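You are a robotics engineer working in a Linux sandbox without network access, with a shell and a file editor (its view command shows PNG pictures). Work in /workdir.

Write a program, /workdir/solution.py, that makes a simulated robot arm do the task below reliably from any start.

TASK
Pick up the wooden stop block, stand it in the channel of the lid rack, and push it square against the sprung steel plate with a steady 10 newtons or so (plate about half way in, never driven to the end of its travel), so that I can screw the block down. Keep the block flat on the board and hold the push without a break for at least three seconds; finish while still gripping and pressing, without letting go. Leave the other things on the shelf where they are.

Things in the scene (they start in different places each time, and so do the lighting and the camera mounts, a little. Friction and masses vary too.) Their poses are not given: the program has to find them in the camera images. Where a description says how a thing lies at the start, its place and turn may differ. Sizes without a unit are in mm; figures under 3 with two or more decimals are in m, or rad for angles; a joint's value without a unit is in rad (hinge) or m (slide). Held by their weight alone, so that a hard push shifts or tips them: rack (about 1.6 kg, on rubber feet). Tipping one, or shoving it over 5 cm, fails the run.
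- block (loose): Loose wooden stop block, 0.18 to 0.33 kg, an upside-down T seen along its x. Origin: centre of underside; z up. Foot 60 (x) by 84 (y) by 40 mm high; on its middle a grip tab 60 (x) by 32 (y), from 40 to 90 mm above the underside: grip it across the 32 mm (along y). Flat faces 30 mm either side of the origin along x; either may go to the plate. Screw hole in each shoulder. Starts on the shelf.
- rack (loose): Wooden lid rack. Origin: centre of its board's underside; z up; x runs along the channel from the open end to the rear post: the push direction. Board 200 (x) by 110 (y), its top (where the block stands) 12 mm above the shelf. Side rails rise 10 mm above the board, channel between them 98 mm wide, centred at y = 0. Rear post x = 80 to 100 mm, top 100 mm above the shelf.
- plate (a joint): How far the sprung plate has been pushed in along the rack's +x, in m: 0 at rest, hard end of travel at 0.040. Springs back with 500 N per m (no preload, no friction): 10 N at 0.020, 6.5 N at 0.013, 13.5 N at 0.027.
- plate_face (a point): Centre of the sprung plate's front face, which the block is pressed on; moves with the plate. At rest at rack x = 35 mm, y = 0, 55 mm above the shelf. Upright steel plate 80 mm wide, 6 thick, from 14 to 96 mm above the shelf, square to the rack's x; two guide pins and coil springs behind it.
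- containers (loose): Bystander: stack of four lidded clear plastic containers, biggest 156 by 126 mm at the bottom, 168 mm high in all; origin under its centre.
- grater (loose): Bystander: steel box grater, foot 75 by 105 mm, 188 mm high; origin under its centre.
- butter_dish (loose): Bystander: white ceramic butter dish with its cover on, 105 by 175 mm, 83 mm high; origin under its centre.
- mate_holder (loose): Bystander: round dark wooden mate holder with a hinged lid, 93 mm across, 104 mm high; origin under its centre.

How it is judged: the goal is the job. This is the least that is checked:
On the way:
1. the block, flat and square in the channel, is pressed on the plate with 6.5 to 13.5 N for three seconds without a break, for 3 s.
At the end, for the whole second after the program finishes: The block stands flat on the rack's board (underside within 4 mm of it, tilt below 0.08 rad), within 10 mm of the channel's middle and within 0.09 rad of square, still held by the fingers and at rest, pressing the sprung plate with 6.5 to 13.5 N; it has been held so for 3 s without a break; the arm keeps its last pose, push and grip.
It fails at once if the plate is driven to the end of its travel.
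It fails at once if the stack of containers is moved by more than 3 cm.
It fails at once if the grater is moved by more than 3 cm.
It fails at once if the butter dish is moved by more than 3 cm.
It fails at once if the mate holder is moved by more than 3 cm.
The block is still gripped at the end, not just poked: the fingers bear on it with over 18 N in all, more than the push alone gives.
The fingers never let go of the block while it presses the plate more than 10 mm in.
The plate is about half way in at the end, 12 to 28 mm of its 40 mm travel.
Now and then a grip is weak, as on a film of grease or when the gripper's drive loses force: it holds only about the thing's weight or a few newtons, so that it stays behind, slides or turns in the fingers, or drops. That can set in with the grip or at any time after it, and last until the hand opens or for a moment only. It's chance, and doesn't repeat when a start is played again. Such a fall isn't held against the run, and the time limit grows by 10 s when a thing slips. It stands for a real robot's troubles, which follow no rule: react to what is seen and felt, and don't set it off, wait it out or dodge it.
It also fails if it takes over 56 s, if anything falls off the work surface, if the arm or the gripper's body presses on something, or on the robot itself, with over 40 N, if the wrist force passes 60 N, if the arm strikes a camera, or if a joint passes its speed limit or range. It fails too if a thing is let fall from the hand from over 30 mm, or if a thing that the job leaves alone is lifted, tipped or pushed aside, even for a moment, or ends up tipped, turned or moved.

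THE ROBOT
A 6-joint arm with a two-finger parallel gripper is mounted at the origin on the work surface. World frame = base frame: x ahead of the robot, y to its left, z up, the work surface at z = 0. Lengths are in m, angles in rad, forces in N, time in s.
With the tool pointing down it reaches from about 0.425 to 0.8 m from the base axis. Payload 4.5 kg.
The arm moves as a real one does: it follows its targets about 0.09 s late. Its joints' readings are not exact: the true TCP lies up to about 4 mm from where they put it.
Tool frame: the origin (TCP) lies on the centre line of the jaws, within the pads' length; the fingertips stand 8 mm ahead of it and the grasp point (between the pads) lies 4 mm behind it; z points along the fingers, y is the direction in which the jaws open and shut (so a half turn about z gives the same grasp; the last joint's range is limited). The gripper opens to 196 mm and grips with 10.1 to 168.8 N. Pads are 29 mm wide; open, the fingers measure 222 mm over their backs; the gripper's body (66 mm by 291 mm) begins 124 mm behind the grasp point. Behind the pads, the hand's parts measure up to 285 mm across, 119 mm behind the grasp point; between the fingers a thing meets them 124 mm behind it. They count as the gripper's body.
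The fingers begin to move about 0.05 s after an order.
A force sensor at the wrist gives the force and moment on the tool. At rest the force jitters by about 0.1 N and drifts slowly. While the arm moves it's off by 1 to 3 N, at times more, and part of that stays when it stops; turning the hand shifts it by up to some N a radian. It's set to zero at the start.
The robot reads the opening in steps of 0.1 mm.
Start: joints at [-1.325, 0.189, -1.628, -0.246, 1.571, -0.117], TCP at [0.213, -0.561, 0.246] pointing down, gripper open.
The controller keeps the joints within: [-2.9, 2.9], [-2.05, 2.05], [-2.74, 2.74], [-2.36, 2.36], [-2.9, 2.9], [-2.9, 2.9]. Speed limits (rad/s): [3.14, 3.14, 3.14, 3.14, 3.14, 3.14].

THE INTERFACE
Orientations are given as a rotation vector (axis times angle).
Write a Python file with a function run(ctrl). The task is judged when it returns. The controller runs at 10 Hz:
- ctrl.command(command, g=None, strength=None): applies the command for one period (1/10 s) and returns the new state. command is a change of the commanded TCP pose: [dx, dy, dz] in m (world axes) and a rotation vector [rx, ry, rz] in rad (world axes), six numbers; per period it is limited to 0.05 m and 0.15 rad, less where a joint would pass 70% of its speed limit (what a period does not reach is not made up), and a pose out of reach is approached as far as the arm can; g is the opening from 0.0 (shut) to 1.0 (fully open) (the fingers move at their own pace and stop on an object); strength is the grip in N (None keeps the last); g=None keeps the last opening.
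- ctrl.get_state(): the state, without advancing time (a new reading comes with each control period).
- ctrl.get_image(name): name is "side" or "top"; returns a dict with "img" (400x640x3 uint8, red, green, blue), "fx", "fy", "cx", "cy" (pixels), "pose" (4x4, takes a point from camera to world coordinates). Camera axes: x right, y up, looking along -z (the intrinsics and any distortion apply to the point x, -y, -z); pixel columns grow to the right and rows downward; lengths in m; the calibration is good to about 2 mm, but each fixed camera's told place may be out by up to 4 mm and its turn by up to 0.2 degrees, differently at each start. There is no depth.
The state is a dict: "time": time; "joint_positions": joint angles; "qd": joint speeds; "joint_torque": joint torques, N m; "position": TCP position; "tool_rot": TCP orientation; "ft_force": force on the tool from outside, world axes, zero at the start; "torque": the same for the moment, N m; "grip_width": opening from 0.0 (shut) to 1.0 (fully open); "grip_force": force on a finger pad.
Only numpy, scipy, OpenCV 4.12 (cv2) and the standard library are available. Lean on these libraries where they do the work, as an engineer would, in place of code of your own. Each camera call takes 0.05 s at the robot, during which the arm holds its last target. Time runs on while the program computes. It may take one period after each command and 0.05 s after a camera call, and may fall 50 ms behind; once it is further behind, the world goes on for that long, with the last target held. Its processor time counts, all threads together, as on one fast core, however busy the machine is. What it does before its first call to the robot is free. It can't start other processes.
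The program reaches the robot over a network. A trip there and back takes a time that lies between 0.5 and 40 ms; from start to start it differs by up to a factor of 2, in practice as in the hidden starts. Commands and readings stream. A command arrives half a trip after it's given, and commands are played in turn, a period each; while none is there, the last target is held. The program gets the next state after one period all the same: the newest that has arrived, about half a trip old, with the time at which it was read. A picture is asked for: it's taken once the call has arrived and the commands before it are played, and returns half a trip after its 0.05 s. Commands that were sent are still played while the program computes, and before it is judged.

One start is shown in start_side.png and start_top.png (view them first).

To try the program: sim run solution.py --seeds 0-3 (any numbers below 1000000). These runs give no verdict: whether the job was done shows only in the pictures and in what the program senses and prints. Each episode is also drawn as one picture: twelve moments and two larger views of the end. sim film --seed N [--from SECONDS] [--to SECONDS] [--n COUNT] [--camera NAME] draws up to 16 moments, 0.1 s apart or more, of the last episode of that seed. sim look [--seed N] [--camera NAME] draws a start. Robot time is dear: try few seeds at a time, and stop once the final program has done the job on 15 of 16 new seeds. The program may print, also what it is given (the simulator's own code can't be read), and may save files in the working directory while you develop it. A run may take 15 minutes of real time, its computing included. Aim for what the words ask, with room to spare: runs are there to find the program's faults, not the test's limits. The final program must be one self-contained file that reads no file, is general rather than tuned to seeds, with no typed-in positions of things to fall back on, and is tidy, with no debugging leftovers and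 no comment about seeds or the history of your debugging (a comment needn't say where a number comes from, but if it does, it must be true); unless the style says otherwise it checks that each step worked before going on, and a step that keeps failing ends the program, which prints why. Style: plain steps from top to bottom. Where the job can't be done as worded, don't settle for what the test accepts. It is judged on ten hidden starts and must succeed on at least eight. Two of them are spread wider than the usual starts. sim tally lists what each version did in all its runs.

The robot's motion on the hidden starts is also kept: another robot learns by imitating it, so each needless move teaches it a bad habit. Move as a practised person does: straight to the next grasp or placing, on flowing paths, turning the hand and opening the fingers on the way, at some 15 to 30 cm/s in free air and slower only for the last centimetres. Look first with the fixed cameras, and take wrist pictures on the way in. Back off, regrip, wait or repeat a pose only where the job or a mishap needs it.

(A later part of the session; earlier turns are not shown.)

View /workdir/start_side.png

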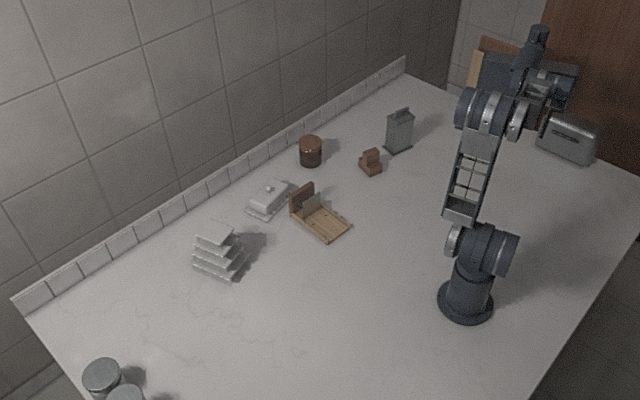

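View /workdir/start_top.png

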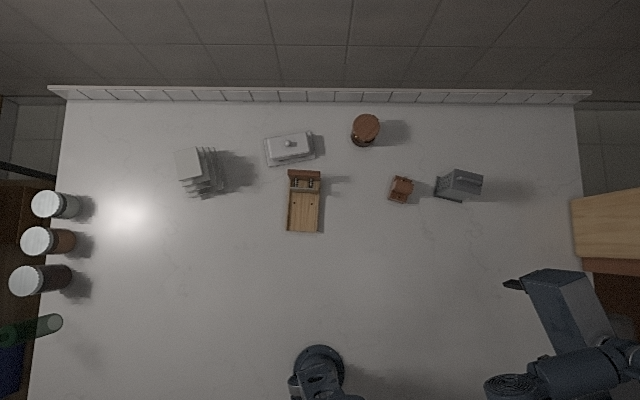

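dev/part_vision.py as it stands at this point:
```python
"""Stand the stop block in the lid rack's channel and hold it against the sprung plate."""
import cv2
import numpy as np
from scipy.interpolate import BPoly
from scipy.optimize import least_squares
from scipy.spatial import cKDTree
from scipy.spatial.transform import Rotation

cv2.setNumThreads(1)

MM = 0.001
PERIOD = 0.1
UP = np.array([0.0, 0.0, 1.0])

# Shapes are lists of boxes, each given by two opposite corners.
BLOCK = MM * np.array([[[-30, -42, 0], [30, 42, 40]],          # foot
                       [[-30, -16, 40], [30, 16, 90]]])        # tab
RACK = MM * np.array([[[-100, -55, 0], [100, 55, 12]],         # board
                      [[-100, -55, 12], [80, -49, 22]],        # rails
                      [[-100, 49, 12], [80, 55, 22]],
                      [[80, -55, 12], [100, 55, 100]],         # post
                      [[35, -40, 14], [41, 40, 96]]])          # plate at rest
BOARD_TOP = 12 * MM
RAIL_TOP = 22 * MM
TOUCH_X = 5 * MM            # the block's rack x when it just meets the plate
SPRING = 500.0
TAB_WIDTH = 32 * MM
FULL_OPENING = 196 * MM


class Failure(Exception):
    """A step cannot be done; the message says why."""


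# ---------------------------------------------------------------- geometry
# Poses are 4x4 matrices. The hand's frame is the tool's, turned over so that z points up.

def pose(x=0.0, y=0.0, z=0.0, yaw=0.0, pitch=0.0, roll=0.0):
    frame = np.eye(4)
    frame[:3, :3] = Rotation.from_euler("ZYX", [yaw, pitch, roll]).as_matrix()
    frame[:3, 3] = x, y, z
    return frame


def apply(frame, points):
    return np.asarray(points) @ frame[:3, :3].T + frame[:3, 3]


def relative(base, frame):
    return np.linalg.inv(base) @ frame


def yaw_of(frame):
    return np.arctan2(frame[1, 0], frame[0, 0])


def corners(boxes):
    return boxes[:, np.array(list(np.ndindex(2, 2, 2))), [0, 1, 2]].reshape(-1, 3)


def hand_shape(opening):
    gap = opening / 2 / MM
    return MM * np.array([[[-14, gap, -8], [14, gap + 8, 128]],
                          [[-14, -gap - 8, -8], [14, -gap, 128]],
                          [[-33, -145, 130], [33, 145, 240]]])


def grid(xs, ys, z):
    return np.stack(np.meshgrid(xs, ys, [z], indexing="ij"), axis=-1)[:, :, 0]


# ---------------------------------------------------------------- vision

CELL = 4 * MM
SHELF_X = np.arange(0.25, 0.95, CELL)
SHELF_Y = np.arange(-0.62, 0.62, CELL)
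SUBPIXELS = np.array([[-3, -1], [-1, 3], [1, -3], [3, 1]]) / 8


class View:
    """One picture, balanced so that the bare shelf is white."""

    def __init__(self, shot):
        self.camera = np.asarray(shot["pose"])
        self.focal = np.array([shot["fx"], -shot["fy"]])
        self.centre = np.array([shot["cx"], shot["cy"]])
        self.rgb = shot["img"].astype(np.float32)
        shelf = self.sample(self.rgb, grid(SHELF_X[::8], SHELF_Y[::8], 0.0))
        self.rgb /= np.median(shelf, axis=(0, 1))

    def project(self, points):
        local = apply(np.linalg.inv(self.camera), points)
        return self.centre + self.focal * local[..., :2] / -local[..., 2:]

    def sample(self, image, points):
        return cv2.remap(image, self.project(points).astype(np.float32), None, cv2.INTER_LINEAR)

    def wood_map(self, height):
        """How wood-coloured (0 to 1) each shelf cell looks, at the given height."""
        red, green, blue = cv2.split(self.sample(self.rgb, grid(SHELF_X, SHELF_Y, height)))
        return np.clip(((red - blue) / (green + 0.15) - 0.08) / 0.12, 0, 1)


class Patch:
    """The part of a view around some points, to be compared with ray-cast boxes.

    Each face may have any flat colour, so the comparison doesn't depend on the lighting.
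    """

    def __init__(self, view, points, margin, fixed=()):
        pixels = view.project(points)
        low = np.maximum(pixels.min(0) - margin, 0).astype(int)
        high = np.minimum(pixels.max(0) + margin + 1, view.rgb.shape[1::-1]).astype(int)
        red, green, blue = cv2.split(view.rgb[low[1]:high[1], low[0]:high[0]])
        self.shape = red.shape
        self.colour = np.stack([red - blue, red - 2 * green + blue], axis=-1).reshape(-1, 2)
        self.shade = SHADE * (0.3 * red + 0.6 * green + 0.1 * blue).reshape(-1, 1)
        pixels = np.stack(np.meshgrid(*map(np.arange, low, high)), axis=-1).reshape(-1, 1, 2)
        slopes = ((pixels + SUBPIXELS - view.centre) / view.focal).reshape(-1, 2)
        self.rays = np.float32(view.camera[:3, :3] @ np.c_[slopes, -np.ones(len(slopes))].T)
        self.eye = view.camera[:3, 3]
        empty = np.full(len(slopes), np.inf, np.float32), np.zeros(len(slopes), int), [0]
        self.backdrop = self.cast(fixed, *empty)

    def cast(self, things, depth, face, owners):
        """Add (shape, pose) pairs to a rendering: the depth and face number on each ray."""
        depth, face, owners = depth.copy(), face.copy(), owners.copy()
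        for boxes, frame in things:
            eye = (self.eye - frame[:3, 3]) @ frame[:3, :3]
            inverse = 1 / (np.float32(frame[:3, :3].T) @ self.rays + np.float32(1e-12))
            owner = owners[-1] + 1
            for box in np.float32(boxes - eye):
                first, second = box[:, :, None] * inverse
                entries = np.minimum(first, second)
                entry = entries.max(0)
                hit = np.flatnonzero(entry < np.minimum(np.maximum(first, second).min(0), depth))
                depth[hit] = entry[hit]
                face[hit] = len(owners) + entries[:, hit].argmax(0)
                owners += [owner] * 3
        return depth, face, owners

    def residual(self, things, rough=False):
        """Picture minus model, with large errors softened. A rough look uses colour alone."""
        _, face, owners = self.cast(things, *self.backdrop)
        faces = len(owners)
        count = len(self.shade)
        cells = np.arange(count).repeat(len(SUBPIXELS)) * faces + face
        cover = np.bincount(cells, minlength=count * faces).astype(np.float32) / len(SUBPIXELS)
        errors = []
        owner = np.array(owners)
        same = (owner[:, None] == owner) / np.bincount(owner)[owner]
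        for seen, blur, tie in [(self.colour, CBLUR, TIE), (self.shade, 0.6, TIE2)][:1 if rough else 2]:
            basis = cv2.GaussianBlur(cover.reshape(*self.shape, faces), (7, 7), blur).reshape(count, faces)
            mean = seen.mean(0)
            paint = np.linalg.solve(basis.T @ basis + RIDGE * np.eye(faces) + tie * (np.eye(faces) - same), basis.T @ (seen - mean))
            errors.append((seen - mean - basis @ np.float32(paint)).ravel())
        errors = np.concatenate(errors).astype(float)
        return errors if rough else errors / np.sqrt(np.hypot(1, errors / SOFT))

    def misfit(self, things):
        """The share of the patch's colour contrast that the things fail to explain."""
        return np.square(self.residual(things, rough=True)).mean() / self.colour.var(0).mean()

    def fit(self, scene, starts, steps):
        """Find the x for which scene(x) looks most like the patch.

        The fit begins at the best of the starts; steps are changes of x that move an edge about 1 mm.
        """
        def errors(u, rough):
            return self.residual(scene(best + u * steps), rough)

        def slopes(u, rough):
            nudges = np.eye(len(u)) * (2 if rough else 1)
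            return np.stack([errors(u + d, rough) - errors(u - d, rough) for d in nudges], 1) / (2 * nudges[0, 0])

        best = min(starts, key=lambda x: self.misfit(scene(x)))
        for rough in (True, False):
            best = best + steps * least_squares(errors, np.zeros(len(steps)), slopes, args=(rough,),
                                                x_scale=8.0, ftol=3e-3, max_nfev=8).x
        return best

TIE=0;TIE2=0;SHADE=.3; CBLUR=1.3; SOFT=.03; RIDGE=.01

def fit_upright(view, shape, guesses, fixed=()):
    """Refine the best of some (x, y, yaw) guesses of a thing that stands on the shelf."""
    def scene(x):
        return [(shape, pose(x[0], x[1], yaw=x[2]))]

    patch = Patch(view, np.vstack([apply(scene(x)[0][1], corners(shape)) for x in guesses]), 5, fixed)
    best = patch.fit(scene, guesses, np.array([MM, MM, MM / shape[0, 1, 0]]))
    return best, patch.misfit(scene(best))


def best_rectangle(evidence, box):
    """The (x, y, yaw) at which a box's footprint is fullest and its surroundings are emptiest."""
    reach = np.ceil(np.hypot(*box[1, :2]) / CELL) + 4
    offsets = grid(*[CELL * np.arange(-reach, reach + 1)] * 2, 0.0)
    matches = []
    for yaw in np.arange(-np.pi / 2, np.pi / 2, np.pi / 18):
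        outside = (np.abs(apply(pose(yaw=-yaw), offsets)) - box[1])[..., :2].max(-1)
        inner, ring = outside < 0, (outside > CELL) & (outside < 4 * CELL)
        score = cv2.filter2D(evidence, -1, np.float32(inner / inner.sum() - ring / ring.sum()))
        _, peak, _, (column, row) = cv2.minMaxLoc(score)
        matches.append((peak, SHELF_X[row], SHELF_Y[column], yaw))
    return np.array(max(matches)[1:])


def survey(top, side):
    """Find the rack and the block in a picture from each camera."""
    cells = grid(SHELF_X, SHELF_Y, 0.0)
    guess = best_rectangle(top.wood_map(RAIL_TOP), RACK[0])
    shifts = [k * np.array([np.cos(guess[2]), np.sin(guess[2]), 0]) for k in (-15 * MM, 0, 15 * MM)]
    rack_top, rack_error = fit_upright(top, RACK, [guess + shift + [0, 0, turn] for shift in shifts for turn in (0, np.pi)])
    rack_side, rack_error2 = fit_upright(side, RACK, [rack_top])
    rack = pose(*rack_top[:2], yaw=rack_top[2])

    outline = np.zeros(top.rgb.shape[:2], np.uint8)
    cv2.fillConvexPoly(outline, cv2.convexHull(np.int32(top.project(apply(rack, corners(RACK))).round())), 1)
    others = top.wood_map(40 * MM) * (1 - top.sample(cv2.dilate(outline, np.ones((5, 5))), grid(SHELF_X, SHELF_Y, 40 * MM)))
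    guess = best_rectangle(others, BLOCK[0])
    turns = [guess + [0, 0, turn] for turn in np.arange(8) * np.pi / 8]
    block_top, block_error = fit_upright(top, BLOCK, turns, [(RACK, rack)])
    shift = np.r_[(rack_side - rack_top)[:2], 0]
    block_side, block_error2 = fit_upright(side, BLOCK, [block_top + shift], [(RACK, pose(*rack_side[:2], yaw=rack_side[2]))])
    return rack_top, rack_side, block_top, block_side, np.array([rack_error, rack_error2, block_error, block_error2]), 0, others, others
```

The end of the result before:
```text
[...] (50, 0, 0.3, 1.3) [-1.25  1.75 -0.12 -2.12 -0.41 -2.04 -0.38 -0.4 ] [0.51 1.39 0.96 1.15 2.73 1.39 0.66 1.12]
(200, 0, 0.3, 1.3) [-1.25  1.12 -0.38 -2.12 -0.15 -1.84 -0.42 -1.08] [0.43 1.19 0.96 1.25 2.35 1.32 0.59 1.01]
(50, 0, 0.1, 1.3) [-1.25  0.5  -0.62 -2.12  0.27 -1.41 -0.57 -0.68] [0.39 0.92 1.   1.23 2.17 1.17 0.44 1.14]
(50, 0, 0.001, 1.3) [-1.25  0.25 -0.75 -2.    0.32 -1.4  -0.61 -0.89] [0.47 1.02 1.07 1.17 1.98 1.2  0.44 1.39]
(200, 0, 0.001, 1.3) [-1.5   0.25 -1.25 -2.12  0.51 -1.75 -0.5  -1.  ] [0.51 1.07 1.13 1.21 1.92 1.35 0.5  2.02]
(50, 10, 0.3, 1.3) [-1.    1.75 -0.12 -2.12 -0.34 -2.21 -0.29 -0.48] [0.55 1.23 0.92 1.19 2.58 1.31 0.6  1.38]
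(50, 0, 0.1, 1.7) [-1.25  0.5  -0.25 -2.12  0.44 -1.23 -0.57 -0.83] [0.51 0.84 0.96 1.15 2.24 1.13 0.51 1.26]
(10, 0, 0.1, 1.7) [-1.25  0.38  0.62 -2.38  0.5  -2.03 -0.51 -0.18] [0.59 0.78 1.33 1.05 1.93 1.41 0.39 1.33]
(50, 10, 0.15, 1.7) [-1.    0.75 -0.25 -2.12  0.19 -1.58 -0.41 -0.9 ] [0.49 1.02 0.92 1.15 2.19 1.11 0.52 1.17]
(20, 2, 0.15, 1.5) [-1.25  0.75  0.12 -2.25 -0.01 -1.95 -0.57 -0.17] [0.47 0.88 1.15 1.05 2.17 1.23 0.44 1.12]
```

```bash
cd /workdir; sed -i 's/^TIE=0;TIE2=0;SHADE=.3; CBLUR=1.3;/TIE=30;TIE2=2;SHADE=.15; CBLUR=1.5;/' dev/part_vision.py; grep -n '^TIE' dev/part_vision.py
cat > dev/part_probe.py <<'E'

FLIP = Rotation.from_euler("x", np.pi)
class Arm:
    def __init__(self, ctrl):
        self.ctrl = ctrl; self.state = ctrl.get_state(); self.target = self.hand; self.log=[]; self.tag=''
    @property
    def hand(self):
        frame = pose(*self.state["position"])
        frame[:3, :3] = (Rotation.from_rotvec(self.state["tool_rot"]) * FLIP).as_matrix()
        return frame
    @property
    def force(self): return np.asarray(self.state['ft_force'])
    def step(self, frame, **k):
        turn = Rotation.from_matrix(frame[:3, :3] @ self.target[:3, :3].T).as_rotvec()
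        self.state = self.ctrl.command(np.r_[frame[:3, 3] - self.target[:3, 3], turn], **k)
        self.target = frame; self.log.append(dict(self.state,cmd=frame,tag=self.tag))
    def shift(self,d): self.step(pose(*d)@self.target)
    def follow(self, path, goal, **k):
        along = np.r_[0, np.cumsum(np.linalg.norm(np.diff(path, axis=0), axis=1))]
        turn = Rotation.from_matrix(goal[:3, :3] @ self.target[:3, :3].T).as_rotvec(); start=self.target[:3,:3]
        mid=(along[1:]+along[:-1])/2
        speed = np.minimum(.28, np.sqrt(np.minimum(1.2*mid, .7*(along[-1]-mid))))
        times = np.r_[0, np.cumsum(np.diff(along)/speed)]
        n=int(np.ceil(max(times[-1],np.linalg.norm(turn)/.8)/PERIOD))
        for u in np.arange(1,n+1)/n:
            f=pose(*[np.interp(u*times[-1],times,c) for c in path.T]); w=np.clip((u-.05)/.8,0,1)
            f[:3,:3]=Rotation.from_rotvec(turn*w*w*(3-2*w)).as_matrix()@start
            self.step(f,**k)
def bezier(*p): return BPoly(np.array(p)[:,None],[0,1])(np.linspace(0,1,200))
def run(ctrl):
    import pickle,time
    arm=Arm(ctrl); shots={n:ctrl.get_image(n) for n in ('top','side')}
    rt,rs,bt,bs,e,*_=survey(View(shots['top']),View(shots['side']))
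    r=.65*rt+.35*rs; b=.65*bt+.35*bs; rack=pose(*r[:2],yaw=r[2]); seen=pose(*rs[:2],yaw=r[2])
    yaw=min((y for y in b[2]+np.pi*np.arange(-2,3) if abs(np.arctan2(b[1],b[0])-y)<2.5),key=lambda y:abs(y+1.21)+1.2*abs(y-r[2]))
    g=pose(*b[:2],.073,yaw); p0=arm.target[:3,3]; p=g[:3,3]; m=(p0+p)/2; m[:2]*=max(1,.56/np.hypot(*m[:2])); m[2]=.25
    arm.tag='reach'; arm.follow(bezier(p0,m,p+.17*UP,p+.1*UP,p),g,g=.36); arm.tag='close'
    for i in range(4): arm.step(g,g=0.,strength=100)
    zg=arm.hand[2,3]
    h=rack@pose(-.022,0,.073+.048); path=bezier(p,(p+h[:3,3])/2-.06*rack[:3,0],h[:3,3]-.048*UP)
    d=np.linalg.norm(path-p,axis=1); path[:,2]=.073+.048*np.sqrt(1-(1-np.minimum(d/.05,1))**2)
    arm.tag='carry'; arm.follow(path,h); arm.step(h)
    shots['hover']=ctrl.get_image('side'); hand=arm.hand; f0=arm.force; t0=time.process_time()
    hs=pose(*(seen-rack)[:3,3])@hand; shape=hand_shape(TAB_WIDTH)
    def scene(x):
        H=pose(x[0],x[1])@hs
        return [(shape,H),(BLOCK,H@pose(x[2],0,x[3],pitch=x[4])@pose(0,0,-zg))]
    pa=Patch(View(shots['hover']),np.vstack([apply(scene(np.zeros(5))[1][1],corners(BLOCK)),apply(hs,[[0,0,.04]])]),6,[(RACK,seen)])
    x=pa.fit(scene,[np.array([a,c,0,0,0])*MM for a in(-6,0,6) for c in(-6,0,6)],np.array([MM,MM,MM,MM,.02]))
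    print('r',r.round(3),'b',b.round(3),'inhand',(x*1e3).round(1),'t %.2f'%(time.process_time()-t0),'misfit',pa.misfit(scene(x)).round(3))
    rack2=pose(-x[0],-x[1])@rack; info=dict(rack=rack,seen=seen,hand=hand,zg=zg,rack2=rack2,x=x)
    h=rack2@pose(-.022-x[2],0,.073+.016); arm.tag='lower'; arm.follow(bezier(arm.target[:3,3],h[:3,3]+.01*UP,h[:3,3]),h)
    ex,ey=rack[:3,0],rack[:3,1]; arm.shift(0*UP); arm.shift(0*UP); f0=np.mean([s['ft_force'] for s in arm.log[-2:]],0); ys=[]
    for sg in (1,-1):
        arm.tag='rail'
        for i in range(30):
            arm.shift(sg*ey*.0006)
            if -sg*(arm.force-f0)@ey>2: break
        ys.append(relative(rack2,arm.hand)[1,3]*1e3); arm.follow(bezier(arm.target[:3,3],h[:3,3]),h); arm.shift(0*UP)
    print('rails',np.round(ys,1),'centre',np.mean(ys).round(1),'uncorrected',(np.mean(ys)+relative(rack,rack2)[1,3]*1e3).round(1))
    arm.shift(0*UP);arm.shift(0*UP); f0=np.mean([s['ft_force'] for s in arm.log[-2:]],0); info['f0']=f0
    arm.tag='touch'
    for i in range(30):
        arm.shift(-.0008*UP)
        if arm.force[2]-f0[2]>3: break
    print('touch dz',(arm.hand[2,3]-zg)*1e3); shots['down']=ctrl.get_image('side'); info['hand2']=arm.hand
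    arm.tag='push'
    for i in range(28):
        arm.shift(.002*ex*(i>1)+UP*np.clip((arm.force[2]-f0[2]-18)*3e-5,-.0005,.0005))
    arm.tag='hold'
    for i in range(5): arm.shift(0*UP)
    shots['end']=ctrl.get_image('side'); info['hand3']=arm.hand
    for s in arm.log:
        if s['tag'] in('push','hold'): print('%.0f:%.1f/%.0f'%(apply(np.linalg.inv(rack2),s['position'])[0]*1e3+x[2]*1e3,-(s['ft_force']-f0)@ex,(s['ft_force']-f0)[2]),end=' ')
    pickle.dump((arm.log,shots,info),open('/workdir/data/p2_%d.pk'%(abs(shots['top']['pose'][0,3])*1e9%100000),'wb'))
E
cat dev/part_vision.py dev/part_probe.py > dev/probe2.py; sim run dev/probe2.py --seeds 0,1,3,8,9 
```

```text
182:TIE=30;TIE2=2;SHADE=.15; CBLUR=1.5; SOFT=.03; RIDGE=.01
seed 0: ran (16.22 s, 0.32 s of it while the program computed)
  peaks (forces smoothed over 0.04 s; joint_speed as a share of its limit): {'wrist_N': 25.73, 'joint_speed': 0.5}
  printed:
    r [ 0.54  -0.236 -0.476] b [ 0.524  0.126 -1.601] inhand [ 1.3  5.7  3.6  4.5 82. ] t 0.07 misfit 0.055
    rails [ 8.4 -4.4] centre 2.0 uncorrected -3.6
    touch dz 12.377162656627029
    -20:4.8/14 -20:5.0/15 -20:7.9/22 -18:5.5/18 -16:5.5/18 -14:5.3/18 -12:6.0/18 -10:6.3/18 -8:6.3/18 -6:6.0/18 -4:5.8/18 -2:5.8/18 -0:5.6/18 2:5.4/18 4:5.2/18 6:6.4/19 8:7.6/20 10:8.7/20 11:10.3/21 13:11.4/21 15:11.9/21 17:12.9/21 19:13.7/22 21:14.7/22 23:15.8/22 24:16.6/22 26:14.5/20 28:14.2/19 30:12.8/18 30:13.9/19 30:13.8/19 30:13.9/19 30:13.8/19 
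seed 1: ran (15.93 s, 0.38 s of it while the program computed)
  peaks (forces smoothed over 0.04 s; joint_speed as a share of its limit): {'wrist_N': 24.18, 'joint_speed': 0.22}
  printed:
    r [0.534 0.23  0.448] b [ 0.637 -0.118  0.684] inhand [  0.3   1.1  -2.3  -9.6 -14.4] t 0.09 misfit 0.069
    rails [  1.1 -12.1] centre -5.5 uncorrected -6.4
    touch dz 12.359317855312579
    -21:2.9/12 -21:3.3/14 -20:5.5/19 -18:4.8/17 -16:4.4/17 -14:5.0/18 -12:4.5/18 -10:4.6/18 -8:4.4/17 -6:4.5/18 -4:4.7/18 -2:4.8/18 -0:4.5/18 2:4.8/18 4:5.1/18 6:4.6/17 8:4.2/18 10:5.2/18 12:6.5/19 14:6.9/20 16:8.2/21 17:9.5/21 19:10.5/22 21:11.3/22 23:12.2/22 25:13.0/21 27:14.3/22 29:12.0/19 30:11.0/19 31:12.1/20 31:12.0/20 31:12.0/19 31:11.9/20 
seed 3: ran (15.6 s, 0.36 s of it while the program computed)
  peaks (forces smoothed over 0.04 s; joint_speed as a share of its limit): {'wrist_N': 24.25, 'joint_speed': 0.22}
  printed:
    r [0.527 0.265 0.092] b [ 0.538 -0.229  0.136] inhand [ -3.4   3.1  -6.1  -2.2 -39.7] t 0.09 misfit 0.055
    rails [ 9.1 -4. ] centre 2.6 uncorrected -0.9
    touch dz 12.358263093565316
    -21:2.7/12 -20:2.8/14 -20:4.6/19 -18:4.3/17 -16:3.8/17 -14:3.9/17 -12:3.8/17 -10:4.1/17 -8:4.2/17 -6:3.5/18 -4:3.8/18 -2:3.7/18 -0:4.9/18 2:5.7/19 3:6.6/20 5:8.0/21 7:8.6/21 9:10.0/22 11:11.4/22 13:11.4/22 15:12.8/22 17:14.2/23 18:11.8/20 20:11.9/19 22:11.4/19 24:11.3/18 26:11.2/18 28:11.2/18 30:10.0/18 30:11.1/18 30:11.0/18 30:10.9/18 30:11.2/18 
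seed 8: ran (15.92 s, 0.29 s of it while the program computed)
  peaks (forces smoothed over 0.04 s; joint_speed as a share of its limit): {'wrist_N': 23.12, 'joint_speed': 0.62}
  printed:
    r [ 0.411 -0.157  0.3  ] b [ 0.491  0.068 -1.361] inhand [  0.5  -6.6   2.7  -3.5 -31.5] t 0.07 misfit 0.046
    rails [  1.6 -11.2] centre -4.8 uncorrected 1.7
    touch dz 12.497641267158397
    -21:1.9/12 -21:2.4/15 -21:4.8/20 -19:3.9/19 -17:3.8/19 -15:3.9/18 -13:3.7/18 -11:3.8/17 -9:4.5/18 -7:3.9/18 -5:3.6/18 -3:3.7/18 -1:3.7/17 1:4.0/17 3:3.5/17 5:3.8/17 7:4.3/17 9:4.9/18 11:5.9/20 13:7.0/20 15:8.0/20 16:9.0/21 18:9.7/21 20:10.8/22 22:11.9/22 24:12.4/22 26:9.9/17 27:10.1/17 29:9.2/17 29:10.0/17 29:10.2/17 29:10.1/18 29:10.2/17 
seed 9: ran (16.1 s, 0.4 s of it while the program computed)
  peaks (forces smoothed over 0.04 s; joint_speed as a share of its limit): {'wrist_N': 23.92, 'joint_speed': 0.37}
  printed:
    r [0.537 0.288 0.292] b [ 0.46  -0.215  1.052] inhand [  -0.7    8.2  -18.    -8.4 -166.5] t 0.10 misfit 0.076
    rails [ 4.6 -8. ] centre -1.7 uncorrected -9.8
    touch dz 12.518214970373087
    -21:-0.5/8 -21:-0.2/8 -22:0.8/7 -21:1.9/7 -19:2.4/7 -16:1.9/8 -14:2.1/7 -12:2.1/7 -10:1.8/8 -8:2.1/7 -6:2.0/7 -4:2.7/9 -2:2.5/10 0:3.8/11 3:3.7/13 5:4.1/14 7:5.8/16 9:7.7/18 11:8.6/19 13:10.2/20 15:10.8/20 17:11.7/21 18:12.7/21 20:13.7/22 22:14.9/22 24:12.8/19 26:12.4/19 28:12.3/18 30:10.7/17 30:11.9/18 30:12.0/18 30:11.9/18 30:11.8/18 
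seed 0 drawn, picture: /workdir/pics/film_24_0.png
seed 1 drawn, picture: /workdir/pics/film_24_1.png
seed 3 drawn, picture: /workdir/pics/film_24_3.png
seed 8 drawn, picture: /workdir/pics/film_24_8.png
seed 9 drawn, picture: /workdir/pics/film_24_9.png
5 run
```

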